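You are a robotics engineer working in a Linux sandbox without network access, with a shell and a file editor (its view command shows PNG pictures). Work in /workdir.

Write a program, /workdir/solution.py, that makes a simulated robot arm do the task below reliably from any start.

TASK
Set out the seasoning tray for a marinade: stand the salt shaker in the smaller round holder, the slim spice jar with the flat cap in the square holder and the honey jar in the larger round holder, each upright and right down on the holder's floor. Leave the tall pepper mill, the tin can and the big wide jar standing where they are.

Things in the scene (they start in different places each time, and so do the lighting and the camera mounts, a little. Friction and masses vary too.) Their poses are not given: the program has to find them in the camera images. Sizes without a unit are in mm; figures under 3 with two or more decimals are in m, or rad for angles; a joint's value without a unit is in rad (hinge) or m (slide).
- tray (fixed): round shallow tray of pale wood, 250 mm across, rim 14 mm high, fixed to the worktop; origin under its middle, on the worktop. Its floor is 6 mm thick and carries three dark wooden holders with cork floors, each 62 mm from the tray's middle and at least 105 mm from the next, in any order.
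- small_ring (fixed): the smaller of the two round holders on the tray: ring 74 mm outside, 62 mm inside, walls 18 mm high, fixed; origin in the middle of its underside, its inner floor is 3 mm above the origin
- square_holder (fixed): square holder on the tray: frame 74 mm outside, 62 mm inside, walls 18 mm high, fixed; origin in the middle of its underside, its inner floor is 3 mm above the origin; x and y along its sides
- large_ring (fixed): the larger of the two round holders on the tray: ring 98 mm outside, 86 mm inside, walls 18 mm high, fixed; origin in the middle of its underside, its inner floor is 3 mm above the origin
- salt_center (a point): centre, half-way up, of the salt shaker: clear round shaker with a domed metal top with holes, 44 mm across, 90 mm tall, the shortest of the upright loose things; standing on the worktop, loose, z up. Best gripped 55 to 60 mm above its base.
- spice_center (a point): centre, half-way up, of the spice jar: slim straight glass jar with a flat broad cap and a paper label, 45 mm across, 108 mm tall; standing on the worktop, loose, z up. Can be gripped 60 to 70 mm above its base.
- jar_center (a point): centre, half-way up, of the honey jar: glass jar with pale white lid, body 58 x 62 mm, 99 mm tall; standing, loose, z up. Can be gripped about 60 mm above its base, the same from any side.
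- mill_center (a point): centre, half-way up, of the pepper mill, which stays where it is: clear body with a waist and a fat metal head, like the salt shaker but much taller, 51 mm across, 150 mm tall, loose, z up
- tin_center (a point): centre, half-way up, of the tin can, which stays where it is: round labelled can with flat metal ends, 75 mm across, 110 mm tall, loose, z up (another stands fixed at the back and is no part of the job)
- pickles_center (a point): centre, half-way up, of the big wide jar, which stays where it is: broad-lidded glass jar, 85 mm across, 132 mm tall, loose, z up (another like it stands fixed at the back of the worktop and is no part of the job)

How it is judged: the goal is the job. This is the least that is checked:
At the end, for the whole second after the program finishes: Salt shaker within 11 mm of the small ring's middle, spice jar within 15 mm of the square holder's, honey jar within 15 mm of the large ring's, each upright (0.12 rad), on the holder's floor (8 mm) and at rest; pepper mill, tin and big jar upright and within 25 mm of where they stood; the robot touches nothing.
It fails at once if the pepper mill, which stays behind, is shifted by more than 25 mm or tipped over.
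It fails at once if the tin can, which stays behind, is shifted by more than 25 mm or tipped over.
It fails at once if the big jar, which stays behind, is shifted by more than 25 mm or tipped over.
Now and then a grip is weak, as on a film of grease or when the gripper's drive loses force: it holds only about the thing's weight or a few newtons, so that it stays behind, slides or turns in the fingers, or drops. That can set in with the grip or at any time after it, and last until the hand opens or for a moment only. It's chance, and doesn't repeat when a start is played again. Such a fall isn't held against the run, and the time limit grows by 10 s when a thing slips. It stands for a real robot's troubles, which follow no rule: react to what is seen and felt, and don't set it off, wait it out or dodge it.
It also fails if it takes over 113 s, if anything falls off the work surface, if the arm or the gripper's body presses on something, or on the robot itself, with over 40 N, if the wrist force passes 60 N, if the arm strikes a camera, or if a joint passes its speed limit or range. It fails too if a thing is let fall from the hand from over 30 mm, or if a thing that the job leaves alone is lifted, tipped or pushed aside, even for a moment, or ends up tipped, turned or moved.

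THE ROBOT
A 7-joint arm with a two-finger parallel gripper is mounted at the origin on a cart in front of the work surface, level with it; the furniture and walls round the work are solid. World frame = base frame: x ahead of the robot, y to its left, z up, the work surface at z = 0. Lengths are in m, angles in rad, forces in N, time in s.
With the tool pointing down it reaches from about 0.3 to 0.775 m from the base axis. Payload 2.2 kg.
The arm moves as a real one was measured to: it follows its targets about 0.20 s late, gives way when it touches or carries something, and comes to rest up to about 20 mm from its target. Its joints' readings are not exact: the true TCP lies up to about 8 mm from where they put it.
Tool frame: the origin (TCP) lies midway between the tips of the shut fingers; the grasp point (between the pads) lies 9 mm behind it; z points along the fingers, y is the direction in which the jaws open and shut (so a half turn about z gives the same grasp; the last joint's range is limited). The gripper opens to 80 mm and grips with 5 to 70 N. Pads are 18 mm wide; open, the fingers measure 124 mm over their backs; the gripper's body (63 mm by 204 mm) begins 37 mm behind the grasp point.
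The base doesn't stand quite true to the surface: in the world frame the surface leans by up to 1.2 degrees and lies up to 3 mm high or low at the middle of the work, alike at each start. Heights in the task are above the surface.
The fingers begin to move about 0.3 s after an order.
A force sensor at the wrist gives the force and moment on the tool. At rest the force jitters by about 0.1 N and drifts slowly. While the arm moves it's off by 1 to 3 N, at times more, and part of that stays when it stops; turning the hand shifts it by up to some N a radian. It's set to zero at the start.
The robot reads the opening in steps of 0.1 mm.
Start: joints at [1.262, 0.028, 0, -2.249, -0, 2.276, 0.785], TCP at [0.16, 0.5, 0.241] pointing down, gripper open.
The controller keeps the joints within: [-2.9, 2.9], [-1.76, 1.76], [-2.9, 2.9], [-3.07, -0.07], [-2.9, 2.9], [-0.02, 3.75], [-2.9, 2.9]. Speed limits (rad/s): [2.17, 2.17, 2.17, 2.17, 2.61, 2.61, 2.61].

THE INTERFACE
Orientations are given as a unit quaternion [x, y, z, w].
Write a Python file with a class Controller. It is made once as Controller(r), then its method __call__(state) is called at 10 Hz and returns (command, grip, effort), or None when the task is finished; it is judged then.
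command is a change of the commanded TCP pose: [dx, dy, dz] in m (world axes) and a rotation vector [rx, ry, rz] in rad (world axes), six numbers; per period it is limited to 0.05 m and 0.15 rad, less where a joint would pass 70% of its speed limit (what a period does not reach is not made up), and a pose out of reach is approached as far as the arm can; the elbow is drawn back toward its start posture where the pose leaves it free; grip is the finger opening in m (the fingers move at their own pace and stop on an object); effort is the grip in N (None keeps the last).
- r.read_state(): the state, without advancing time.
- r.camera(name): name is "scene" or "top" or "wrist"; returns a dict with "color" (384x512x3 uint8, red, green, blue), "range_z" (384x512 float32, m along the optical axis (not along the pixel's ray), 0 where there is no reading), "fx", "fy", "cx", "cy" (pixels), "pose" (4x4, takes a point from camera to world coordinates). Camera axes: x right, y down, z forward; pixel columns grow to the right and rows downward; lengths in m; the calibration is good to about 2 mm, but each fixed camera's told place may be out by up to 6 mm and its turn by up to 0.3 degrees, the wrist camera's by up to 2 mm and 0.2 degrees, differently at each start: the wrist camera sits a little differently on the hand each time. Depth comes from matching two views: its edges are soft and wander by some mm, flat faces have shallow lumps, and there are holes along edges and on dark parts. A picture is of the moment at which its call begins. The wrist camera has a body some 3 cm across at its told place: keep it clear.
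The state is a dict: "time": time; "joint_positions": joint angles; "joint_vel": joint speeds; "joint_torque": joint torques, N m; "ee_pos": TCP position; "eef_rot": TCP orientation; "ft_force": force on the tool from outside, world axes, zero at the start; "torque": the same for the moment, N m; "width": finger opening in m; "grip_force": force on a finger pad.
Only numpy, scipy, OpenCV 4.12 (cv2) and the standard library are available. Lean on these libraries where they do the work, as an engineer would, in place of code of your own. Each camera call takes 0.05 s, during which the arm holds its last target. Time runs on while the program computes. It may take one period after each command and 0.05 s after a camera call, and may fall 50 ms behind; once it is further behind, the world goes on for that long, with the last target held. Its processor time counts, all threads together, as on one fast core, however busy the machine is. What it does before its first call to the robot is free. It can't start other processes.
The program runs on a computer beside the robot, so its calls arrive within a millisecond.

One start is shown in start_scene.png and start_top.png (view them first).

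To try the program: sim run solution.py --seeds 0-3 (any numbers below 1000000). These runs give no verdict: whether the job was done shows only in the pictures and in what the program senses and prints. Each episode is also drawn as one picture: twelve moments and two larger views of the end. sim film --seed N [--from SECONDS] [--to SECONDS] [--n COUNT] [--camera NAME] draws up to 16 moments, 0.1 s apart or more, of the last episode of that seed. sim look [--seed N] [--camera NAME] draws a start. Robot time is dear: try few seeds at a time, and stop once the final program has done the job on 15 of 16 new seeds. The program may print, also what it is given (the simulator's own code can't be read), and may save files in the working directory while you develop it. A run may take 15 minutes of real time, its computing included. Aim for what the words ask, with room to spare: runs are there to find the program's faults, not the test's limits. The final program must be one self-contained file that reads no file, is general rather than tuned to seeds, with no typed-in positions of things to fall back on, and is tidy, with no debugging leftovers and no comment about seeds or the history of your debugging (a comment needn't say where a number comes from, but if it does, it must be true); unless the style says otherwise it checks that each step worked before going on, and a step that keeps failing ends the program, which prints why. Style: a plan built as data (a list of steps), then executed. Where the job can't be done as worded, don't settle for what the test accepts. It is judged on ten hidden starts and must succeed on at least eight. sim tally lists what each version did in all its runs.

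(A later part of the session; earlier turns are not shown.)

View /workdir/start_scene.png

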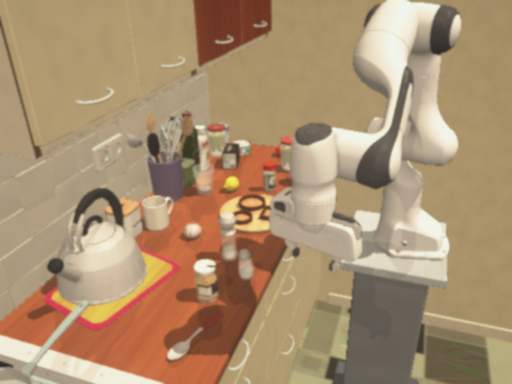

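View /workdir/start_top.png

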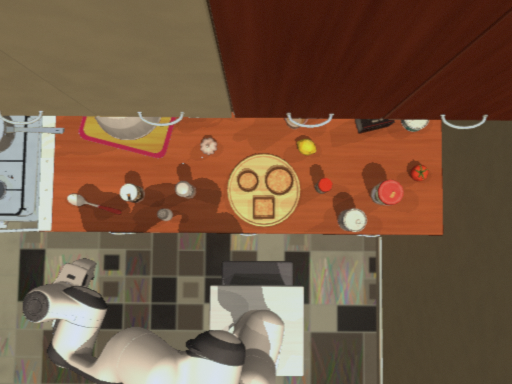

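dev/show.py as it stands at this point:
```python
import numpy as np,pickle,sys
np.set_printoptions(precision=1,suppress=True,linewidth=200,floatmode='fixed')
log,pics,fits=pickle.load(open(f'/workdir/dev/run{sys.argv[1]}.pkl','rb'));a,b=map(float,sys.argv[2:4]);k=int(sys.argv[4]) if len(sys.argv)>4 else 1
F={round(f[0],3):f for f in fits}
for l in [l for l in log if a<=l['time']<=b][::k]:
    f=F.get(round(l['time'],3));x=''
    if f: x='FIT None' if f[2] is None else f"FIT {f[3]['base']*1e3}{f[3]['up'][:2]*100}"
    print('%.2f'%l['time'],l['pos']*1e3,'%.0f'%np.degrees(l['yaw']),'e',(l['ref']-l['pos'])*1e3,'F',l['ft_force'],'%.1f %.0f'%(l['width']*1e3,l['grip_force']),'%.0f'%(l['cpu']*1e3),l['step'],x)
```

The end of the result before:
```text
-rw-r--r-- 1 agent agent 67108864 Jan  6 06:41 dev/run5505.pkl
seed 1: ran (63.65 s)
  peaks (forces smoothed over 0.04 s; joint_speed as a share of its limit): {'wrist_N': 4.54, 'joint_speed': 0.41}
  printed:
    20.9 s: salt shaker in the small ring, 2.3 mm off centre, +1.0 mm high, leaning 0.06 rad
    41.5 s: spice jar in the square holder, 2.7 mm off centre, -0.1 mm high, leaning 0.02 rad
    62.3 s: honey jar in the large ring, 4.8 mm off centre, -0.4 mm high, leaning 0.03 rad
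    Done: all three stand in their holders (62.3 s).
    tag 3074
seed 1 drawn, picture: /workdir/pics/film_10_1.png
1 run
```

```bash
cd /workdir; python3 dev/show.py 3074 0 22 | cut -c1-170; python3 dev/show.py 3074 44 63 2| cut -c1-170
```

```text
0.00 [158.8 497.7 237.2] 72 e [0.0 0.0 0.0] F [0.0 0.0 0.0] 80.5 0 0 survey 
0.10 [157.5 494.8 246.5] 72 e [ 0.7 -1.0 -0.0] F [ 0.2 -0.0  0.1] 80.5 0 95 measure_holders/fly_to/travel/follow 
0.35 [157.5 494.8 246.5] 72 e [  9.9 -13.8  -2.2] F [-0.0  0.2  0.2] 80.1 0 1 measure_holders/fly_to/travel/follow 
0.45 [157.6 494.6 246.4] 72 e [ 19.5 -27.1  -7.2] F [-0.8  0.4  0.6] 80.0 0 0 measure_holders/fly_to/travel/follow 
0.55 [161.1 491.8 244.7] 71 e [ 28.8 -42.1 -12.3] F [-0.4  2.4  1.3] 80.0 0 1 measure_holders/fly_to/travel/follow 
0.65 [170.3 483.3 240.6] 70 e [ 35.0 -54.9 -16.3] F [-0.5  1.3 -1.3] 80.0 0 0 measure_holders/fly_to/travel/follow 
0.75 [183.8 469.7 234.5] 67 e [ 37.1 -63.1 -18.5] F [ 0.2  1.9 -2.8] 80.0 0 1 measure_holders/fly_to/travel/follow 
0.85 [199.9 451.2 227.1] 64 e [ 36.7 -66.3 -19.3] F [-1.5 -0.1 -0.8] 80.0 0 1 measure_holders/fly_to/travel/follow 
0.95 [216.8 429.3 219.2] 61 e [ 35.4 -66.1 -19.6] F [ 0.2  0.4 -0.1] 80.0 0 2 measure_holders/fly_to/travel/follow 
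1.05 [233.0 405.7 211.4] 57 e [ 34.8 -64.2 -20.0] F [-2.1 -0.4  1.9] 80.0 0 2 measure_holders/fly_to/travel/follow 
1.15 [248.6 381.4 203.8] 54 e [ 34.9 -61.6 -20.6] F [-2.6 -1.3 -2.6] 80.0 0 0 measure_holders/fly_to/travel/follow 
1.25 [263.1 357.1 196.3] 51 e [ 36.0 -59.1 -21.4] F [-0.5  0.0  0.3] 80.0 0 0 measure_holders/fly_to/travel/follow 
1.35 [276.9 333.4 188.8] 47 e [ 37.9 -57.0 -22.1] F [-1.0 -0.2  0.9] 80.0 0 1 measure_holders/fly_to/travel/follow 
1.45 [290.3 310.2 181.3] 44 e [ 40.1 -55.6 -22.9] F [ 1.5  1.3 -0.9] 80.0 0 0 measure_holders/fly_to/travel/follow 
1.55 [303.7 287.6 173.7] 40 e [ 42.3 -54.7 -23.5] F [-1.2  1.1  0.0] 80.0 0 0 measure_holders/fly_to/travel/follow 
1.65 [316.5 264.7 166.7] 37 e [ 45.3 -53.5 -24.7] F [-2.5  2.4 -0.8] 80.0 0 1 measure_holders/fly_to/travel/follow 
1.75 [329.3 242.2 159.9] 33 e [ 48.1 -52.7 -26.1] F [-2.2  0.4 -1.0] 80.0 0 0 measure_holders/fly_to/travel/follow 
1.85 [342.8 220.7 152.9] 30 e [ 50.3 -53.1 -26.4] F [-0.6  0.6  4.1] 80.0 0 0 measure_holders/fly_to/travel/follow 
1.95 [356.8 199.6 145.4] 26 e [ 52.0 -53.9 -12.4] F [ 0.8  1.3 -0.8] 80.0 0 0 measure_holders/fly_to/travel/follow 
2.05 [370.1 178.5 137.3] 23 e [ 54.4 -54.5   3.9] F [-2.3  0.2 -0.0] 80.0 0 0 measure_holders/fly_to/travel/follow 
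2.15 [385.0 157.0 132.9] 19 e [ 55.2 -54.7  16.5] F [-1.7  2.4 -1.8] 80.0 0 1 measure_holders/fly_to/travel/follow 
2.25 [403.5 136.6 135.2] 16 e [ 51.6 -55.2  22.1] F [ 0.7  0.9 -1.7] 80.0 0 0 measure_holders/fly_to/travel/follow 
2.35 [422.1 116.0 141.5] 13 e [ 45.1 -51.3  22.1] F [-1.9  0.9  0.8] 80.0 0 0 measure_holders/fly_to/travel/follow 
2.45 [439.5  95.3 149.9] 9 e [ 36.6 -42.9  18.3] F [-2.2 -2.0  0.6] 80.0 0 0 measure_holders/fly_to/travel/follow 
2.55 [454.9  75.9 158.5] 6 e [ 27.1 -31.7  11.5] F [-2.0  0.4 -1.0] 80.0 0 0 measure_holders/fly_to/travel/follow 
2.65 [466.8  59.5 165.1] 3 e [ 18.0 -19.2   4.9] F [-1.3 -0.0  1.8] 80.0 0 0 measure_holders/fly_to/travel/follow 
2.75 [475.5  47.2 168.7] 1 e [ 9.5 -7.2  1.3] F [-2.1 -0.9  2.1] 80.0 0 2 measure_holders/fly_to/travel/follow 
2.85 [481.3  39.3 169.6] -0 e [3.7 0.7 0.4] F [-1.6 -0.7  0.5] 80.0 0 0 measure_holders/settle 
2.95 [484.5  36.3 168.8] -1 e [0.5 3.7 1.2] F [-3.2 -0.5  0.2] 80.0 0 0 measure_holders/settle 
3.05 [485.9  36.9 167.5] -1 e [-0.9  3.1  2.5] F [-2.4 -0.5 -0.3] 80.0 0 0 measure_holders/settle 
3.15 [486.4  38.8 166.6] -0 e [-1.4  1.2  3.4] F [-2.1  0.6  0.3] 80.0 0 0 measure_holders/settle 
3.25 [486.6  40.3 166.3] -0 e [-1.6 -0.3  3.7] F [-1.9  0.8 -0.6] 80.0 0 0 measure_holders/settle 
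3.35 [486.7  41.1 166.4] -0 e [-1.7 -3.9  3.6] F [-2.9 -0.2  0.1] 80.0 0 51 approach/fly_to/travel/follow 
3.50 [487.0  41.1 166.5] -0 e [ -1.8 -18.3   1.3] F [-2.6  0.5 -0.1] 80.0 0 0 approach/fly_to/travel/follow 
3.60 [487.2  40.3 166.5] -0 e [ -1.9 -33.6  -3.5] F [-2.3  1.0 -0.7] 80.0 0 1 approach/fly_to/travel/follow 
3.70 [487.5  35.5 166.4] 0 e [ -2.1 -50.2  -9.9] F [-2.8  1.0 -1.4] 80.0 0 1 approach/fly_to/travel/follow 
3.80 [488.2  23.3 165.8] 1 e [ -2.5 -64.2 -17.2] F [-1.1  1.0  0.4] 80.0 0 0 approach/fly_to/travel/follow 
3.90 [488.1   4.9 163.6] 2 e [ -2.2 -72.6 -23.1] F [-3.9  1.2 -0.6] 80.0 0 0 approach/fly_to/travel/follow 
4.00 [487.7 -18.4 159.0] 3 e [ -1.6 -76.1 -26.5] F [-2.9  1.3 -1.0] 80.0 0 1 approach/fly_to/travel/follow 
4.10 [486.8 -45.0 152.0] 5 e [ -0.4 -76.3 -27.7] F [-2.9  0.6  0.0] 80.0 0 0 approach/fly_to/travel/follow 
4.20 [484.6 -72.8 143.4] 6 e [  2.1 -75.1 -27.1] F [-2.7 -0.9  0.1] 80.0 0 0 approach/fly_to/travel/follow 
4.30 [ 482.5 -100.2  134.7] 8 e [  4.3 -70.6 -18.2] F [-0.5  0.2 -0.5] 80.0 0 0 approach/fly_to/travel/follow 
4.40 [ 481.6 -127.4  127.0] 9 e [  5.4 -60.7  -5.2] F [-2.6  0.7  2.4] 80.0 0 0 approach/fly_to/travel/follow 
4.50 [ 480.2 -153.6  120.6] 11 e [  6.9 -46.6   4.4] F [-2.2  0.7  0.8] 80.0 0 0 approach/fly_to/travel/follow 
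4.60 [ 480.6 -177.1  118.3] 13 e [  6.5 -30.1   6.7] F [-0.6 -1.7  1.0] 80.0 0 0 approach/fly_to/travel/follow 
4.70 [ 482.9 -194.8  119.8] 14 e [  4.3 -13.9   5.2] F [-0.7 -2.6 -1.3] 80.0 0 0 approach/fly_to/travel/follow 
4.80 [ 484.7 -205.8  121.7] 14 e [ 2.4 -2.9  3.3] F [-1.8 -0.8  0.8] 80.0 0 0 approach/settle 
4.90 [ 486.3 -210.8  122.4] 15 e [0.9 2.1 2.6] F [-2.2 -0.7  0.3] 80.0 0 0 approach/settle 
5.00 [ 487.9 -211.1  122.4] 15 e [-0.7  2.3  2.6] F [-2.5 -1.1  0.5] 80.0 0 1 approach/settle 
5.10 [ 489.3 -209.1  122.1] 15 e [-2.1  0.4  2.9] F [-1.9  0.4 -0.2] 80.0 0 0 approach/settle 
5.20 [ 490.2 -207.2  122.0] 15 e [-3.0 -1.5  3.0] F [-2.0  0.3  0.2] 80.0 0 0 approach/settle 
5.30 [ 490.6 -206.3  121.8] 15 e [-3.5 -2.4  3.2] F [-2.0 -0.1  0.2] 80.0 0 0 approach/settle 
5.40 [ 490.7 -206.2  121.7] 15 e [-3.6 -2.6  3.0] F [-2.1 -0.2  0.1] 80.0 0 21 pick_up/move/follow FIT [ -8.8   9.4 112.4][-2.9 -3.6]
5.55 [ 490.5 -206.9  121.5] 15 e [-3.9 -2.8  1.6] F [-1.7 -0.2  0.3] 80.0 0 2 pick_up/move/follow 
5.65 [ 490.3 -207.5  121.5] 15 e [-4.3 -3.1 -0.2] F [-2.0 -0.0 -0.3] 80.0 0 0 pick_up/move/follow 
5.75 [ 490.0 -208.3  121.4] 15 e [-4.8 -3.4 -2.5] F [-1.9  0.7  0.0] 80.0 0 0 pick_up/move/follow 
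5.85 [ 489.5 -209.5  121.2] 15 e [-5.1 -3.6 -5.1] F [-2.1 -0.1 -0.1] 80.0 0 0 pick_up/move/follow 
5.95 [ 488.8 -210.8  121.0] 15 e [-5.1 -3.3 -7.0] F [-2.6  0.2 -0.3] 80.0 0 0 pick_up/move/follow 
6.05 [ 487.9 -212.2  120.3] 15 e [-4.7 -2.7 -7.9] F [-1.7 -0.4  0.6] 80.0 0 0 pick_up/move/follow 
6.15 [ 486.7 -213.5  118.8] 15 e [-3.8 -1.8 -7.3] F [-1.8  0.2 -0.1] 80.0 0 1 pick_up/move/follow 
6.25 [ 485.3 -214.5  116.7] 15 e [-2.6 -1.0 -5.6] F [-2.1  0.6  0.6] 80.0 0 1 pick_up/move/follow 
6.35 [ 484.2 -215.2  114.8] 15 e [-1.5 -0.3 -3.7] F [-2.5 -0.2 -0.6] 80.0 0 2 pick_up/move/follow 
6.45 [ 483.7 -215.7  113.2] 16 e [-1.0  0.2 -2.1] F [-1.8 -0.1 -0.4] 80.0 0 0 pick_up/settle 
6.55 [ 483.5 -216.0  112.2] 16 e [-0.8  0.5 -1.1] F [-1.6  0.3  0.1] 80.0 0 1 pick_up/settle 
6.65 [ 483.5 -216.1  111.6] 16 e [-0.7  0.5 -1.1] F [-1.7 -0.1  0.0] 80.0 0 2 pick_up/move/follow 
6.75 [ 483.5 -216.0  111.3] 16 e [-0.7  0.4 -2.6] F [-1.5  0.1  0.2] 80.0 0 0 pick_up/move/follow 
6.85 [ 483.5 -215.8  111.0] 16 e [-0.7  0.3 -5.3] F [-1.7  0.3 -0.0] 80.0 0 1 pick_up/move/follow 
6.95 [ 483.4 -215.7  110.3] 15 e [-0.6  0.1 -8.8] F [-2.1  0.3  0.3] 80.0 0 1 pick_up/move/follow 
7.05 [ 483.2 -215.5  108.9] 15 e [ -0.5  -0.1 -12.8] F [-1.1 -0.2 -0.2] 80.0 0 0 pick_up/move/follow 
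7.15 [ 483.1 -215.3  106.3] 15 e [ -0.4  -0.2 -16.2] F [-2.2  0.9  0.5] 80.0 0 1 pick_up/move/follow 
7.25 [ 483.0 -215.2  102.4] 15 e [ -0.2  -0.3 -18.3] F [-2.2 -0.4  0.0] 80.0 0 0 pick_up/move/follow 
7.35 [ 482.9 -215.3   97.2] 15 e [ -0.1  -0.3 -19.1] F [-3.1 -0.8  0.6] 80.0 0 2 pick_up/move/follow 
7.45 [ 482.7 -215.3   91.2] 15 e [  0.0  -0.2 -18.9] F [-1.7  0.1  1.1] 80.0 0 0 pick_up/move/follow 
7.55 [ 482.4 -215.3   84.7] 15 e [  0.3  -0.2 -17.3] F [-2.5 -0.9  0.1] 80.0 0 2 pick_up/move/follow 
7.65 [ 482.0 -215.2   78.2] 15 e [  0.8  -0.3 -14.4] F [-2.1 -1.1  0.2] 80.0 0 0 pick_up/move/follow 
7.75 [ 481.4 -215.1   72.1] 15 e [  1.3  -0.5 -10.7] F [-2.3 -1.4  1.2] 80.0 0 0 pick_up/move/follow 
7.85 [ 480.8 -214.9   66.9] 15 e [ 1.9 -0.6 -6.6] F [-2.8  0.7 -0.2] 80.0 0 0 pick_up/move/follow 
7.95 [ 480.3 -214.7   62.9] 15 e [ 2.4 -0.8 -2.7] F [-1.1 -0.1  0.5] 80.0 0 1 pick_up/move/follow 
8.05 [ 479.9 -214.6   60.2] 15 e [ 2.8 -0.9 -0.1] F [-2.4  0.5 -0.4] 80.0 0 1 pick_up/settle 
8.15 [ 479.9 -214.6   59.0] 15 e [ 2.8 -1.0  1.1] F [-1.8 -0.1  0.3] 80.0 0 1 pick_up/settle 
8.25 [ 480.4 -214.7   59.0] 15 e [ 2.4 -0.8  1.1] F [-2.3  0.1  0.0] 80.0 0 1 pick_up/settle 
8.35 [ 481.1 -215.0   59.4] 15 e [ 1.7 -0.6  0.7] F [-2.2 -0.2  0.2] 80.0 0 1 pick_up/settle 
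8.45 [ 481.7 -215.2   59.8] 15 e [ 1.0 -0.3  0.4] F [-1.7  0.1 -0.1] 80.0 0 0 pick_up/set_fingers/wait 
8.55 [ 482.2 -215.4   60.0] 15 e [ 0.6 -0.2  0.1] F [-2.2  0.2  0.3] 80.0 0 0 pick_up/set_fingers/wait 
8.65 [ 482.4 -215.5   60.1] 15 e [ 0.3 -0.1 -0.0] F [-2.2  0.0  0.1] 80.0 0 1 pick_up/set_fingers/wait 
8.75 [ 482.4 -215.5   60.2] 15 e [ 0.3 -0.0 -0.0] F [-2.1 -0.1  0.3] 80.0 0 0 pick_up/set_fingers/wait 
8.85 [ 482.4 -215.5   60.1] 15 e [ 0.3 -0.1 -0.0] F [-2.1  0.0  0.1] 73.9 0 0 pick_up/set_fingers/wait 
8.95 [ 482.5 -215.5   60.1] 15 e [ 0.3 -0.0  0.0] F [-2.2 -0.0  0.1] 64.3 0 1 pick_up/set_fingers 
9.05 [ 482.4 -215.5   60.1] 15 e [ 0.3 -0.1  0.1] F [-2.2 -0.0  0.1] 54.4 0 1 pick_up/set_fingers 
9.15 [ 482.4 -215.5   60.1] 15 e [ 0.3 -0.1  0.1] F [-2.0  0.0  0.3] 44.4 0 0 pick_up/set_fingers 
9.25 [ 482.5 -215.6   60.1] 15 e [0.3 0.0 0.1] F [-1.8  0.1 -0.4] 34.6 37 0 pick_up/set_fingers 
9.35 [ 482.5 -215.5   60.0] 15 e [ 0.2 -0.0  0.1] F [-2.4 -0.1  0.3] 34.0 49 0 pick_up/set_fingers 
9.45 [ 482.5 -215.5   60.0] 15 e [ 0.2 -0.0  0.5] F [-2.5  0.1  0.7] 34.0 49 17 pick_up/move/follow FIT [ 3.0 -0.0 51.0][-3.9 -3.6]
9.60 [ 482.6 -215.5   60.0] 15 e [ 0.2 -0.0  2.3] F [-2.4  0.2  0.9] 34.0 49 22 pick_up/move/follow FIT [ 3.0  0.4 51.0][-3.9 -4.2]
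9.75 [ 482.6 -215.5   60.0] 15 e [0.1 0.0 5.6] F [-2.5  0.2  0.8] 34.0 49 15 pick_up/move/follow FIT [ 3.1  0.2 51.1][-4.0 -4.0]
9.90 [ 482.7 -215.6   60.1] 15 e [ 0.1  0.0 10.0] F [-2.5 -0.0 -0.2] 34.0 49 15 pick_up/move/follow FIT [ 3.2  0.1 51.0][-4.3 -3.9]
10.05 [ 482.8 -215.6   60.1] 15 e [-0.0  0.1 13.1] F [-2.1  0.2 -0.7] 34.0 49 15 pick_up/move/follow FIT [ 3.0 -0.1 50.9][-4.0 -3.6]
10.20 [ 483.4 -216.0   60.8] 15 e [-0.7  0.4 14.0] F [-1.7 -0.1 -0.6] 34.0 49 23 pick_up/move/follow FIT [ 3.2  0.1 50.7][-4.2 -3.9]
10.35 [ 484.1 -216.2   63.6] 15 e [-1.4  0.6 11.6] F [-1.7 -0.6 -0.8] 34.0 49 14 pick_up/move/follow FIT [ 3.1  0.1 50.8][-4.2 -3.6]
10.50 [ 484.5 -216.2   67.9] 15 e [-1.8  0.7  7.2] F [-1.3  0.0 -1.1] 34.0 49 18 pick_up/settle FIT [ 3.3 -0.1 51.0][-4.4 -3.3]
10.65 [ 484.9 -216.3   71.9] 15 e [-2.2  0.8  3.2] F [-1.7 -0.2 -1.3] 34.0 49 15 pick_up/settle FIT [ 3.2  0.1 50.7][-4.4 -3.8]
10.80 [ 485.0 -216.5   74.4] 15 e [-2.2  0.9  0.8] F [-2.2  0.2 -1.0] 34.0 49 15 pick_up/settle FIT [ 3.2  0.0 51.2][-4.2 -3.6]
10.95 [ 484.9 -216.5   75.5] 15 e [-2.2  0.9 -0.4] F [-1.6  0.2 -0.8] 34.0 49 17 pick_up/settle FIT [ 3.3 -0.1 51.2][-4.3 -3.5]
11.10 [ 484.8 -216.5   75.7] 15 e [-3.5  1.8  0.6] F [-1.7 -0.0 -1.0] 34.0 49 56 carry/travel/follow FIT [ 3.3 -0.1 51.2][-4.4 -3.4]
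11.25 [ 484.7 -216.4   75.7] 15 e [-10.0   7.5   0.7] F [-1.6 -0.0 -1.1] 34.0 49 18 carry/travel/follow FIT [ 3.2  0.3 50.9][-4.2 -4.3]
11.40 [ 484.6 -216.3   76.0] 15 e [-19.3  18.5   0.4] F [-1.2 -0.4 -1.3] 34.0 49 23 carry/travel/follow FIT [ 3.4  0.1 51.0][-4.5 -3.8]
11.55 [ 482.1 -213.9   76.7] 15 e [-28.0  31.7  -0.5] F [-1.6 -0.9 -0.3] 34.0 49 22 carry/travel/follow FIT [ 3.4 -0.2 51.0][-4.7 -3.3]
11.70 [ 474.4 -206.0   77.0] 15 e [-32.4  39.1  -0.9] F [-2.3 -0.6 -2.3] 34.0 49 15 carry/travel/follow FIT [ 3.4 -0.2 50.9][-4.5 -3.3]
11.85 [ 463.2 -192.3   76.6] 15 e [-32.1  41.5  -0.6] F [-2.9 -0.6  0.5] 34.0 49 16 carry/travel/follow FIT [ 3.5 -0.1 50.9][-4.7 -3.6]
12.00 [ 449.7 -174.1   76.0] 15 e [-26.6  41.0  -0.0] F [-0.4 -1.6 -2.0] 34.0 49 23 carry/travel/follow FIT [ 3.3 -0.0 51.1][-4.3 -3.5]
12.15 [ 435.7 -154.2   75.7] 15 e [-15.3  37.7   8.0] F [-1.8  0.2 -2.0] 34.0 49 22 carry/travel/follow FIT [ 3.5 -0.4 50.9][-4.8 -2.9]
12.30 [ 423.2 -133.6   76.2] 15 e [-3.2 36.3  9.5] F [-1.1 -0.2 -0.4] 34.0 49 22 carry/travel/follow FIT [ 3.4  0.1 51.0][-4.5 -3.7]
12.45 [ 414.0 -113.1   79.8] 15 e [ 6.0 35.3  5.8] F [-1.9  0.2 -0.6] 34.0 49 16 carry/travel/follow FIT [ 3.4 -0.1 51.0][-4.6 -3.2]
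12.60 [411.4 -93.6  85.9] 15 e [ 8.6 34.1  4.0] F [-2.3  0.8 -0.0] 34.0 49 16 carry/travel/follow FIT [ 3.3  0.1 51.1][-4.4 -3.8]
12.75 [412.0 -73.9  90.1] 15 e [ 8.0 33.2  2.4] F [-3.1 -1.4  0.5] 34.0 49 18 carry/travel/follow FIT [ 3.3  0.1 51.0][-4.4 -3.6]
12.90 [412.5 -54.3  92.2] 15 e [ 7.5 33.1  0.1] F [ 0.3  0.5 -0.8] 34.0 49 23 carry/travel/follow FIT [ 3.3 -0.2 51.0][-4.5 -3.3]
13.05 [413.7 -35.6  93.9] 15 e [ 6.5 32.3 -2.1] F [-2.7  0.6 -0.3] 34.0 49 17 carry/travel/follow FIT [ 3.4 -0.2 51.2][-4.6 -3.2]
13.20 [415.3 -17.1  95.2] 15 e [ 5.9 26.1 -2.9] F [-2.0  0.2  0.3] 34.0 49 22 carry/travel/follow FIT [ 3.4 -0.2 51.0][-4.6 -3.1]
13.35 [415.7   0.9  95.5] 15 e [ 7.6 14.3 -3.2] F [-1.0 -0.1 -1.5] 34.0 49 16 carry/travel/follow FIT [ 3.4 -0.0 50.8][-4.7 -3.6]
13.50 [415.4  15.4  95.7] 15 e [ 8.6  0.6 -3.4] F [-2.6  0.7 -0.9] 34.0 49 17 carry/travel/follow FIT [ 3.3 -0.2 51.1][-4.4 -3.3]
13.65 [415.6  23.3  96.2] 15 e [ 8.4 -7.3 -3.8] F [-1.4  0.4 -1.5] 34.0 49 14 carry/settle FIT [ 3.4  0.1 51.0][-4.6 -3.8]
13.80 [416.9  24.9  96.6] 15 e [ 7.2 -8.9 -4.3] F [-1.7 -0.5 -1.4] 34.0 49 18 carry/settle FIT [ 3.3  0.0 50.9][-4.3 -3.7]
13.95 [418.5  25.1  96.3] 15 e [ 5.5 -9.1 -3.9] F [-2.3  0.3 -1.3] 34.0 49 18 carry/settle FIT [ 3.3  0.1 51.0][-4.4 -3.8]
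14.10 [420.2  24.2  95.3] 15 e [ 3.8 -8.2 -3.0] F [-2.2  0.3 -0.8] 34.0 49 15 carry/settle FIT [ 3.4 -0.3 51.0][-4.5 -3.1]
14.25 [421.8  22.1  94.1] 14 e [ 2.2 -6.1 -1.8] F [-1.9 -0.3 -0.0] 34.0 49 18 carry/settle FIT [ 3.3  0.0 50.9][-4.4 -3.7]
14.40 [423.1  20.2  93.1] 14 e [ 0.9 -4.2 -0.7] F [-2.3  0.0 -0.7] 34.0 49 18 carry/settle FIT [ 3.4  0.0 51.0][-4.5 -3.6]
14.55 [423.9  18.7  92.3] 14 e [ 0.1 -2.7  0.1] F [-2.3  0.3 -1.3] 34.0 49 14 carry/settle FIT [ 3.4 -0.1 51.0][-4.5 -3.3]
14.70 [424.4  17.6  91.9] 14 e [-0.4 -1.6  0.5] F [-1.5  0.2 -1.0] 34.0 49 15 carry/settle FIT [ 3.5 -0.0 51.0][-4.7 -3.4]
14.85 [424.7  16.6  91.7] 14 e [-0.6 -0.6  0.6] F [-2.0  0.3 -0.6] 34.0 49 13 carry/settle FIT [ 3.4 -0.3 50.9][-4.6 -3.2]
15.00 [424.7  15.8  91.8] 14 e [-1.1  0.3  0.3] F [-1.8 -0.3 -0.7] 34.0 49 44 set_down/move/follow FIT [ 3.3 -0.1 50.9][-4.4 -3.5]
15.20 [424.7  15.1  91.7] 14 e [-2.3  1.3 -0.8] F [-2.0 -0.5 -1.2] 34.0 49 20 set_down/move/follow FIT [ 3.3  0.1 51.1][-4.4 -3.4]
15.35 [424.7  14.9  91.7] 15 e [-4.1  1.9 -2.2] F [-1.9 -0.2 -0.9] 34.0 49 16 set_down/move/follow FIT [ 3.3  0.2 51.1][-4.4 -3.9]
15.50 [424.5  15.2  91.5] 15 e [-5.1  1.9 -2.8] F [-1.8 -0.3 -1.2] 34.0 49 21 set_down/move/follow FIT [ 3.4 -0.4 51.0][-4.5 -3.1]
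< truncated lines 134-136 >
....1  0.3 -0.1] F [-2.2 -0.2 -1.0] 34.0 49 15 set_down/settle FIT [ 3.5  0.1 51.1][-4.7 -3.8]
16.10 [421.3  16.9  87.9] 15 e [-2.1  0.3  0.5] F [-2.4 -0.5 -0.8] 34.0 49 14 set_down/settle FIT [ 3.4 -0.3 51.0][-4.6 -3.0]
16.25 [420.4  16.9  87.5] 15 e [-1.3  0.3  1.0] F [-2.2 -0.1 -1.1] 34.0 49 20 set_down/settle FIT [ 3.3 -0.0 51.0][-4.3 -3.6]
16.40 [419.8  16.8  87.1] 15 e [-0.6  0.4  0.5] F [-2.0 -0.3 -1.0] 34.0 49 16 set_down/move/follow FIT [ 3.4 -0.1 51.1][-4.5 -3.4]
16.55 [419.4  16.7  86.9] 15 e [-0.2  0.5 -1.5] F [-2.4  0.0 -1.0] 34.0 49 0 set_down/move/follow 
16.65 [419.4  16.6  86.8] 15 e [-0.2  0.5 -3.9] F [-2.0 -0.1 -0.8] 34.0 49 1 set_down/move/follow 
16.75 [419.6  16.5  86.8] 15 e [-0.4  0.7 -6.9] F [-2.4  0.0 -0.4] 34.0 49 0 set_down/move/follow 
16.85 [419.7  16.3  86.5] 15 e [-0.6  0.9 -9.6] F [-2.0 -0.1 -0.9] 34.0 49 0 set_down/move/follow 
16.95 [419.9  16.2  85.3] 15 e [ -0.7   1.0 -10.8] F [-2.3 -0.3 -0.1] 34.0 49 2 set_down/move/follow 
17.05 [419.9  16.2  83.0] 15 e [ -0.7   1.0 -10.2] F [-1.9 -0.1 -0.7] 34.0 49 0 set_down/move/follow 
17.15 [419.7  16.3  80.0] 15 e [-0.5  0.9 -8.3] F [-1.4  0.8 -1.1] 34.0 49 0 set_down/move/follow 
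17.25 [419.3  16.4  77.0] 15 e [-0.2  0.8 -5.5] F [-2.1  0.0 -1.5] 34.0 49 1 set_down/move/follow 
17.35 [418.9  16.6  74.3] 15 e [ 0.3  0.6 -2.9] F [-1.8 -0.4 -2.1] 34.0 49 0 set_down/settle 
17.45 [418.5  16.7  72.4] 15 e [ 0.7  0.5 -0.9] F [-1.9  0.1 -0.6] 34.0 49 0 set_down/settle 
17.55 [418.3  16.9  71.3] 15 e [0.9 0.3 0.1] F [-1.8  0.1 -1.4] 34.0 49 0 set_down/settle 
17.65 [418.3  17.0  70.9] 15 e [0.9 0.2 0.5] F [-2.1 -0.2 -1.1] 34.0 49 2 set_down/touch_down/wait 
17.75 [418.3  17.1  70.9] 15 e [ 0.9  0.1 -0.7] F [-1.7 -0.1 -0.8] 34.0 49 0 set_down/touch_down 
17.85 [418.3  17.2  70.9] 15 e [ 0.9  0.0 -1.9] F [-1.7  0.2 -0.9] 34.0 49 0 set_down/touch_down 
17.95 [418.4  17.2  70.8] 15 e [ 0.8  0.0 -3.0] F [-2.0  0.2 -0.9] 34.0 49 0 set_down/touch_down 
18.05 [418.4  17.2  70.3] 15 e [ 0.8  0.0 -3.7] F [-1.8  0.3 -0.8] 34.0 49 0 set_down/touch_down 
18.15 [418.3  17.2  69.4] 15 e [ 0.9 -0.0 -3.9] F [-1.8 -0.0 -0.9] 34.0 49 0 set_down/touch_down 
18.25 [418.1  17.2  68.1] 15 e [ 1.1 -0.0 -3.9] F [-1.6 -0.4 -0.4] 34.0 49 0 set_down/touch_down 
18.35 [418.2  17.2  67.3] 15 e [ 0.9 -0.0 -4.3] F [-2.3 -0.2  1.6] 34.0 49 0 set_down/touch_down 
18.45 [418.4  17.3  67.4] 15 e [ 0.8 -0.1  0.0] F [-3.2 -0.1  2.3] 34.0 49 1 let_go/open_and_rise/set_fingers/wait 
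18.55 [418.5  17.3  67.4] 15 e [ 0.6 -0.1  0.0] F [-3.0 -0.2  2.5] 34.0 49 0 let_go/open_and_rise/set_fingers/wait 
18.65 [418.6  17.3  67.4] 15 e [ 0.6 -0.1 -0.0] F [-2.9 -0.2  2.4] 34.0 49 0 let_go/open_and_rise/set_fingers/wait 
18.75 [418.5  17.3  67.4] 15 e [ 0.6 -0.1 -0.0] F [-2.8 -0.4  2.5] 34.0 49 0 let_go/open_and_rise/set_fingers/wait 
18.85 [418.5  17.3  67.3] 15 e [ 0.6 -0.1  0.0] F [-1.7 -0.1  0.6] 40.2 0 0 let_go/open_and_rise/set_fingers/wait 
18.95 [418.5  17.3  67.3] 15 e [ 0.6 -0.1  0.0] F [-1.9 -0.3 -0.2] 49.7 0 0 let_go/open_and_rise/set_fingers 
19.05 [418.5  17.3  67.3] 15 e [ 0.6 -0.1  0.0] F [-1.8 -0.2  0.2] 59.7 0 0 let_go/open_and_rise/set_fingers 
19.15 [418.5  17.3  67.3] 15 e [ 0.6 -0.1  0.0] F [-2.1 -0.6 -0.1] 69.6 0 1 let_go/open_and_rise/set_fingers 
19.25 [418.6  17.3  67.3] 15 e [ 0.6 -0.1  0.0] F [-1.9 -0.7  0.6] 78.1 0 1 let_go/open_and_rise/set_fingers 
19.35 [418.6  17.3  67.3] 15 e [ 0.6 -0.1  0.0] F [-2.0 -0.3  0.1] 79.8 0 0 let_go/open_and_rise/set_fingers 
19.45 [418.5  17.3  67.3] 15 e [ 0.6 -0.1  1.2] F [-1.9 -0.8  0.3] 80.0 0 0 let_go/open_and_rise/move/follow 
19.55 [418.6  17.3  67.3] 15 e [ 0.6 -0.1  4.8] F [-1.9 -0.4  0.1] 80.0 0 2 let_go/open_and_rise/move/follow 
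19.65 [418.6  17.3  67.3] 15 e [ 0.6 -0.1 10.8] F [-1.9 -0.5  0.1] 80.0 0 1 let_go/open_and_rise/move/follow 
19.75 [418.6  17.2  67.3] 15 e [ 0.6  0.0 19.2] F [-2.2 -0.8  0.1] 80.0 0 0 let_go/open_and_rise/move/follow 
19.85 [418.9  17.0  68.2] 15 e [ 0.3  0.1 29.1] F [-2.1 -0.6 -0.5] 80.0 0 1 let_go/open_and_rise/move/follow 
19.95 [419.1  16.7  71.6] 15 e [ 0.0  0.4 37.8] F [-2.0 -0.1 -0.6] 80.0 0 0 let_go/open_and_rise/move/follow 
20.05 [419.6  16.3  78.7] 15 e [-0.5  0.9 41.7] F [-3.0  0.1 -0.8] 80.0 0 0 let_go/open_and_rise/move/follow 
20.15 [420.5  15.6  89.5] 15 e [-1.3  1.5 39.5] F [-2.9  0.2  0.4] 80.0 0 0 let_go/open_and_rise/move/follow 
20.25 [421.5  15.2 102.7] 15 e [-2.3  2.0 32.5] F [-1.1  0.8 -0.1] 80.0 0 2 let_go/open_and_rise/move/follow 
20.35 [422.1  15.1 116.2] 15 e [-2.9  2.1 22.9] F [-1.4 -0.3  0.0] 80.0 0 0 let_go/open_and_rise/move/follow 
20.45 [422.3  15.4 128.1] 15 e [-3.1  1.8 12.4] F [-0.7  0.4 -1.3] 80.0 0 0 let_go/open_and_rise/move/follow 
20.55 [422.1  15.8 137.1] 15 e [-3.0  1.4  3.4] F [-2.0 -0.4  0.8] 80.0 0 0 let_go/open_and_rise/move/follow 
20.65 [422.0  16.3 142.9] 15 e [-2.8  0.9 -2.4] F [-2.2 -0.4  0.2] 80.0 0 0 let_go/open_and_rise/settle 
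20.75 [421.8  16.7 145.4] 15 e [-2.6  0.4 -4.9] F [-2.2 -0.3  0.2] 80.0 0 0 let_go/open_and_rise/settle 
20.85 [421.4  17.1 145.7] 15 e [-2.5  2.9 -5.2] F [-2.2 -0.5 -0.0] 80.0 0 26 approach/fly_to/travel/follow FIT [  0.2   1.1 129.2][-4.5 -3.2]
21.00 [420.2  17.3 144.9] 15 e [-2.9 17.0 -6.5] F [-1.9  0.1  0.1] 80.0 0 0 approach/fly_to/travel/follow 
21.10 [419.4  17.9 144.3] 15 e [ -3.8  32.3 -10.8] F [-1.7 -0.9  0.0] 80.0 0 0 approach/fly_to/travel/follow 
21.20 [418.1  22.2 143.6] 15 e [ -4.8  50.1 -12.7] F [-2.1 -0.7 -1.1] 80.0 0 0 approach/fly_to/travel/follow 
21.30 [415.6  33.5 142.1] 14 e [ -5.2  65.9 -11.1] F [-1.1 -1.3  0.4] 80.0 0 0 approach/fly_to/travel/follow 
21.40 [413.0  51.8 139.6] 13 e [ -5.5  75.1 -10.4] F [-3.3 -2.8  0.5] 80.0 0 1 approach/fly_to/travel/follow 
21.50 [409.0  76.1 136.8] 12 e [ -4.4  77.5 -15.7] F [-2.8 -1.1 -1.8] 80.0 0 0 approach/fly_to/travel/follow 
21.60 [404.4 104.2 134.8] 11 e [ -2.6  76.2 -12.0] F [-5.0 -1.9 -0.2] 80.0 0 1 approach/fly_to/travel/follow 
21.70 [400.5 133.2 132.2] 10 e [-1.6 73.9 -2.0] F [-1.6 -0.2  1.9] 80.0 0 0 approach/fly_to/travel/follow 
21.80 [396.0 160.9 128.7] 8 e [-0.1 74.1  1.5] F [-1.7  1.0  0.8] 80.0 0 1 approach/fly_to/travel/follow 
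21.90 [394.1 188.0 128.4] 7 e [-0.9 73.0  3.1] F [-4.9 -2.0  0.1] 80.0 0 0 approach/fly_to/travel/follow 
22.00 [393.2 214.6 130.4] 5 e [-2.2 66.2  7.1] F [-2.8 -0.1 -0.8] 80.0 0 1 approach/fly_to/travel/follow 
44.00 [ 390.8 -320.9  132.5] -16 e [0.8 0.4 1.5] F [-3.3  0.3  0.4] 80.0 0 0 approach/settle 
44.20 [ 393.4 -319.4  131.5] -16 e [-1.8 -1.1  2.5] F [-2.5  0.6  0.3] 80.0 0 1 approach/settle 
44.45 [ 393.9 -319.8  131.7] -16 e [-2.5 -1.9  0.4] F [-3.0  0.6  0.1] 80.0 0 0 pick_up/move/follow 
44.65 [ 394.7 -320.2  132.1] -16 e [-3.8 -4.0 -4.3] F [-2.8  0.7 -0.4] 80.0 0 0 pick_up/move/follow 
44.85 [ 394.3 -321.5  131.8] -16 e [-4.0 -5.7 -9.1] F [-2.2 -0.0 -0.3] 80.0 0 0 pick_up/move/follow 
45.05 [ 391.7 -324.0  128.0] -15 e [-1.7 -5.0 -8.0] F [-2.3  0.4 -0.4] 80.0 0 1 pick_up/move/follow 
45.25 [ 390.0 -326.8  123.1] -15 e [-0.1 -2.4 -3.6] F [-3.1  0.6  0.2] 80.0 0 2 pick_up/move/follow 
45.45 [ 389.8 -328.4  120.0] -15 e [ 0.1 -0.8 -0.5] F [-2.7  0.4  0.2] 80.0 0 0 pick_up/settle 
45.65 [ 390.2 -329.0  119.3] -15 e [-0.3 -0.2 -2.1] F [-2.8  0.6 -0.0] 80.0 0 1 pick_up/move/follow 
45.85 [ 390.5 -329.5  118.7] -15 e [-0.6  0.2 -8.8] F [-3.1  0.4  0.1] 80.0 0 0 pick_up/move/follow 
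46.05 [ 390.7 -329.7  114.6] -15 e [ -0.8   0.5 -16.1] F [-2.8  0.7  0.6] 80.0 0 0 pick_up/move/follow 
46.25 [ 390.7 -329.8  105.0] -15 e [ -0.7   0.6 -18.5] F [-2.8  0.6  0.6] 80.0 0 0 pick_up/move/follow 
46.45 [ 390.1 -329.7   92.1] -15 e [ -0.1   0.4 -16.5] F [-4.2  0.8  0.4] 80.0 0 0 pick_up/move/follow 
46.65 [ 389.2 -329.3   79.5] -15 e [  0.7   0.1 -10.3] F [-2.7  0.3 -0.6] 80.0 0 1 pick_up/move/follow 
46.85 [ 388.5 -328.8   70.2] -15 e [ 1.5 -0.4 -2.6] F [-2.7  0.9 -0.1] 80.0 0 0 pick_up/move/follow 
47.05 [ 388.8 -329.0   66.2] -15 e [ 1.1 -0.2  1.3] F [-2.9  0.6 -0.0] 80.0 0 0 pick_up/settle 
47.25 [ 389.8 -329.5   66.3] -15 e [0.2 0.3 1.2] F [-3.0  0.8  0.2] 80.0 0 0 pick_up/set_fingers/wait 
47.45 [ 390.2 -329.9   66.6] -15 e [-0.3  0.6  1.0] F [-3.2  0.3  0.2] 80.0 0 0 pick_up/set_fingers/wait 
47.65 [ 390.2 -330.0   66.6] -15 e [-0.3  0.7  1.0] F [-2.9  0.3  0.2] 73.9 0 0 pick_up/set_fingers/wait 
47.85 [ 390.2 -330.0   66.5] -14 e [-0.3  0.8  1.0] F [-3.1  0.8  1.0] 60.1 50 0 pick_up/set_fingers 
48.10 [ 390.2 -330.1   66.5] -14 e [-0.3  0.8  3.2] F [-3.4  1.2  1.9] 60.1 50 17 pick_up/move/follow FIT [-0.5 -1.2 57.6][-0.2 -0.9]
48.40 [ 390.3 -330.1   66.5] -14 e [-0.4  0.8 11.0] F [-3.0  1.4  1.7] 60.1 50 17 pick_up/move/follow FIT [-0.5 -1.8 57.6][-0.1 -0.2]
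48.70 [ 390.4 -330.1   66.7] -15 e [-0.5  0.9 15.6] F [-2.7  0.6 -3.3] 60.1 50 19 pick_up/move/follow FIT [-0.4 -0.3 57.7][-0.3 -1.8]
49.00 [ 390.5 -330.0   71.2] -15 e [-0.6  0.8 11.3] F [-2.3  0.4 -3.4] 60.1 50 15 pick_up/settle FIT [-0.1 -1.0 57.7][-0.7 -1.2]
49.30 [ 391.4 -330.5   79.3] -15 e [-1.5  1.2  3.3] F [-2.5  0.1 -3.5] 60.1 50 18 pick_up/settle FIT [-0.2 -1.1 57.8][-0.5 -1.3]
49.60 [ 391.6 -330.7   82.7] -15 e [-1.7  1.4 -0.2] F [-3.1  0.6 -3.9] 60.1 50 23 pick_up/settle FIT [-0.8 -0.6 57.5][ 0.2 -1.6]
49.90 [ 391.6 -330.7   83.1] -15 e [ 5.9  9.0 -1.5] F [-2.9 -0.0 -3.3] 60.1 50 17 carry/travel/follow FIT [-0.4 -0.9 57.7][-0.2 -1.4]
50.20 [ 395.4 -326.0   83.0] -16 e [12.3 15.6 -1.4] F [-3.0  0.0 -3.8] 60.1 50 18 carry/travel/follow FIT [-0.4 -0.7 57.7][-0.3 -1.6]
50.50 [ 406.0 -312.5   83.1] -26 e [ 3.9 12.8 -1.5] F [-2.7 -0.4 -2.9] 60.1 50 20 carry/travel/follow FIT [-0.3 -0.7 57.7][-0.4 -1.7]
50.80 [ 412.8 -299.7   82.2] -40 e [ 5.5 35.6 -0.4] F [-3.2  1.3 -3.7] 60.1 50 21 carry/travel/follow FIT [-0.2 -0.6 57.7][-0.5 -1.6]
51.10 [ 420.5 -269.2   81.5] -47 e [23.6 34.1  0.5] F [-3.5  2.0 -3.9] 60.1 50 17 carry/travel/follow FIT [-0.5 -0.1 57.7][-0.2 -2.4]
51.40 [ 438.9 -230.8   81.5] -47 e [32.8 23.3  0.7] F [-2.3  1.5 -2.6] 60.1 50 19 carry/travel/follow FIT [-0.5 -0.9 57.6][-0.0 -1.2]
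51.70 [ 461.8 -199.8   85.8] -46 e [37.5 19.9 -3.7] F [-3.3  1.9 -4.1] 60.1 50 16 carry/travel/follow FIT [-0.6 -1.4 57.6][-0.1 -0.7]
52.00 [ 492.9 -174.7   87.9] -46 e [31.6 24.5 -6.1] F [-3.5  0.8 -3.2] 60.1 50 16 carry/travel/follow FIT [-0.3  0.2 57.7][-0.4 -2.5]
52.30 [ 523.5 -148.3   84.1] -45 e [ 6.5 33.2  9.8] F [-3.2  1.0 -3.0] 60.1 50 24 carry/travel/follow FIT [-0.6 -0.2 57.6][-0.1 -2.2]
52.60 [ 541.0 -116.0   88.8] -45 e [-11.0  39.3   8.6] F [-4.3  0.3 -3.6] 60.1 50 16 carry/travel/follow FIT [-0.6 -1.6 57.6][-0.0 -0.4]
52.90 [547.4 -77.9  92.7] -45 e [-17.4  40.2   4.0] F [-3.8  2.6 -2.8] 60.1 50 27 carry/travel/follow FIT [-0.4 -1.3 57.7][-0.3 -0.7]
53.20 [543.1 -36.5  96.3] -45 e [-13.4  25.5   1.6] F [-2.9  1.3 -4.4] 60.1 50 20 carry/travel/follow FIT [-0.7 -0.8 57.6][ 0.2 -1.4]
53.50 [533.3  -3.5  97.9] -45 e [-3.9 -2.7 -0.1] F [-3.9  2.9 -4.0] 60.1 50 19 carry/travel/follow FIT [-0.6 -0.8 57.8][-0.0 -1.2]
53.80 [527.2   3.2  98.9] -45 e [ 2.1 -9.4 -1.1] F [-3.6  1.4 -3.9] 60.1 50 23 carry/settle FIT [-0.6 -0.4 57.5][ 0.0 -2.0]
54.10 [526.1   1.5  99.2] -45 e [ 3.3 -7.7 -1.4] F [-3.6  0.6 -4.2] 60.1 50 17 carry/settle FIT [-0.6 -0.9 57.6][ 0.0 -1.1]
54.40 [526.1  -2.5  99.1] -46 e [ 3.3 -3.7 -1.3] F [-3.1  1.1 -3.2] 60.1 50 25 carry/settle FIT [-0.8 -1.0 57.7][ 0.3 -1.0]
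54.70 [526.9  -4.8  99.4] -46 e [ 2.5 -1.4 -1.5] F [-3.2  1.5 -4.0] 60.1 50 19 carry/settle FIT [-0.5 -0.7 57.7][-0.2 -1.3]
55.05 [527.8  -5.9  99.7] -46 e [ 1.6 -0.7 -2.6] F [-3.2  1.9 -3.8] 60.1 50 15 set_down/move/follow FIT [-0.7 -1.1 57.6][ 0.0 -0.7]
55.35 [527.9  -7.1  99.7] -45 e [ 1.5 -0.1 -3.3] F [-2.9  1.7 -3.4] 60.1 50 19 set_down/move/follow FIT [-0.3 -0.7 57.9][-0.3 -1.4]
55.65 [527.4  -8.8  98.7] -45 e [ 2.0  1.6 -2.3] F [-3.2  1.6 -3.7] 60.1 50 18 set_down/settle FIT [-0.4 -1.2 57.8][-0.2 -0.8]
55.95 [527.4  -8.8  97.2] -44 e [ 2.0  1.6 -0.8] F [-3.3  1.8 -3.8] 60.1 50 16 set_down/settle FIT [-0.6 -1.2 57.5][ 0.0 -0.9]
56.25 [527.4  -8.7  96.3] -44 e [2.0 1.5 0.0] F [-3.3  1.7 -3.7] 60.1 50 18 set_down/settle FIT [-0.7 -0.8 57.6][ 0.1 -1.4]
56.55 [527.5  -8.7  96.2] -44 e [2.0 1.5 0.2] F [-3.3  1.7 -3.7] 60.1 50 22 set_down/settle FIT [-0.8 -0.6 57.5][ 0.3 -1.6]
56.85 [527.5  -8.6  96.2] -45 e [1.9 1.4 0.2] F [-3.6  2.0 -3.6] 60.1 50 19 set_down/settle FIT [-0.6 -0.7 57.6][-0.1 -1.4]
57.15 [527.5  -8.5  96.2] -45 e [1.9 1.3 0.2] F [-3.4  1.9 -3.8] 60.1 50 16 set_down/settle FIT [-0.8 -0.5 57.4][ 0.3 -1.7]
57.45 [527.5  -8.4  96.2] -45 e [1.9 1.2 0.2] F [-3.4  1.8 -3.6] 60.1 50 15 set_down/settle FIT [-0.2 -1.1 57.8][-0.4 -0.8]
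57.75 [527.9  -8.4  96.4] -45 e [ 1.5  1.2 -0.7] F [-3.1  2.2 -3.7] 60.1 50 16 set_down/move/follow FIT [-0.4 -0.7 57.6][-0.4 -1.5]
58.00 [528.6  -8.3  96.2] -45 e [ 0.8  1.2 -5.2] F [-3.7  2.1 -3.6] 60.1 50 0 set_down/move/follow 
58.20 [529.2  -8.2  93.6] -45 e [ 0.2  1.0 -8.8] F [-4.0  2.1 -3.7] 60.1 50 0 set_down/move/follow 
58.40 [529.8  -7.7  88.2] -45 e [-0.3  0.6 -7.5] F [-3.0  1.7 -3.9] 60.1 50 0 set_down/move/follow 
58.60 [530.1  -7.2  82.5] -45 e [-0.7  0.0 -3.1] F [-2.6  1.4 -3.3] 60.1 50 0 set_down/move/follow 
58.80 [530.4  -6.8  79.2] -45 e [-1.0 -0.4  0.2] F [-3.1  1.7 -4.1] 60.1 50 0 set_down/settle 
59.00 [530.7  -6.8  78.7] -45 e [-1.2 -0.4 -0.5] F [-3.2  1.5 -4.3] 60.1 50 0 set_down/touch_down 
59.20 [530.7  -6.9  78.6] -45 e [-1.3 -0.3 -2.8] F [-2.9  1.5 -4.2] 60.1 50 0 set_down/touch_down 
59.40 [530.7  -6.8  77.3] -45 e [-1.2 -0.4 -3.9] F [-3.2  1.6 -3.4] 60.1 50 1 set_down/touch_down 
59.60 [530.6  -6.8  75.1] -45 e [-1.2 -0.4 -4.1] F [-3.0  1.9 -2.6] 60.1 50 1 set_down/touch_down 
59.80 [531.1  -6.8  75.0] -45 e [-1.7 -0.4  0.0] F [-3.9  1.5 -1.1] 60.1 50 0 let_go/open_and_rise/set_fingers/wait 
60.00 [531.5  -6.8  75.1] -45 e [-2.0 -0.4 -0.1] F [-3.2  1.6 -3.5] 60.1 50 0 let_go/open_and_rise/set_fingers/wait 
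60.20 [532.1  -6.7  75.5] -45 e [-2.7 -0.4 -0.5] F [-3.5  1.4 -0.3] 66.2 0 0 let_go/open_and_rise/set_fingers/wait 
60.40 [535.0  -6.7  77.4] -45 e [-5.6 -0.5 -2.4] F [-3.3  1.4 -0.3] 79.5 0 1 let_go/open_and_rise/set_fingers 
60.60 [535.3  -6.7  77.6] -45 e [-5.9 -0.5  2.2] F [-3.7  1.4 -0.1] 80.0 0 0 let_go/open_and_rise/move/follow 
60.80 [535.4  -6.7  77.8] -45 e [-5.9 -0.5 16.4] F [-4.0  1.1 -0.1] 80.0 0 0 let_go/open_and_rise/move/follow 
61.00 [535.7  -6.8  83.6] -45 e [-6.2 -0.4 33.5] F [-3.4  1.8 -0.3] 80.0 0 0 let_go/open_and_rise/move/follow 
61.20 [535.7  -7.4 102.0] -45 e [-6.3  0.3 35.6] F [-5.3  2.9 -0.8] 80.0 0 1 let_go/open_and_rise/move/follow 
61.40 [535.6  -8.0 128.4] -46 e [-6.2  0.8 20.4] F [-5.1  1.7 -0.4] 80.0 0 0 let_go/open_and_rise/move/follow 
61.60 [534.7  -7.7 148.7] -45 e [-5.2  0.5  2.2] F [-3.5  0.9  0.3] 80.0 0 0 let_go/open_and_rise/move/follow 
61.80 [532.9  -7.2 155.9] -45 e [-3.5  0.1 -5.1] F [-2.6  1.4  0.5] 80.0 0 0 let_go/open_and_rise/settle 
62.00 [530.1  -7.1 154.2] -45 e [-0.7 -0.1 -3.4] F [-2.9  1.3  0.1] 80.0 0 0 let_go/open_and_rise/settle 
62.20 [528.4  -7.0 152.8] -45 e [ 1.1 -0.1 -1.9] F [-3.0  1.1  0.1] 80.0 0 0 let_go/open_and_rise/settle
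```

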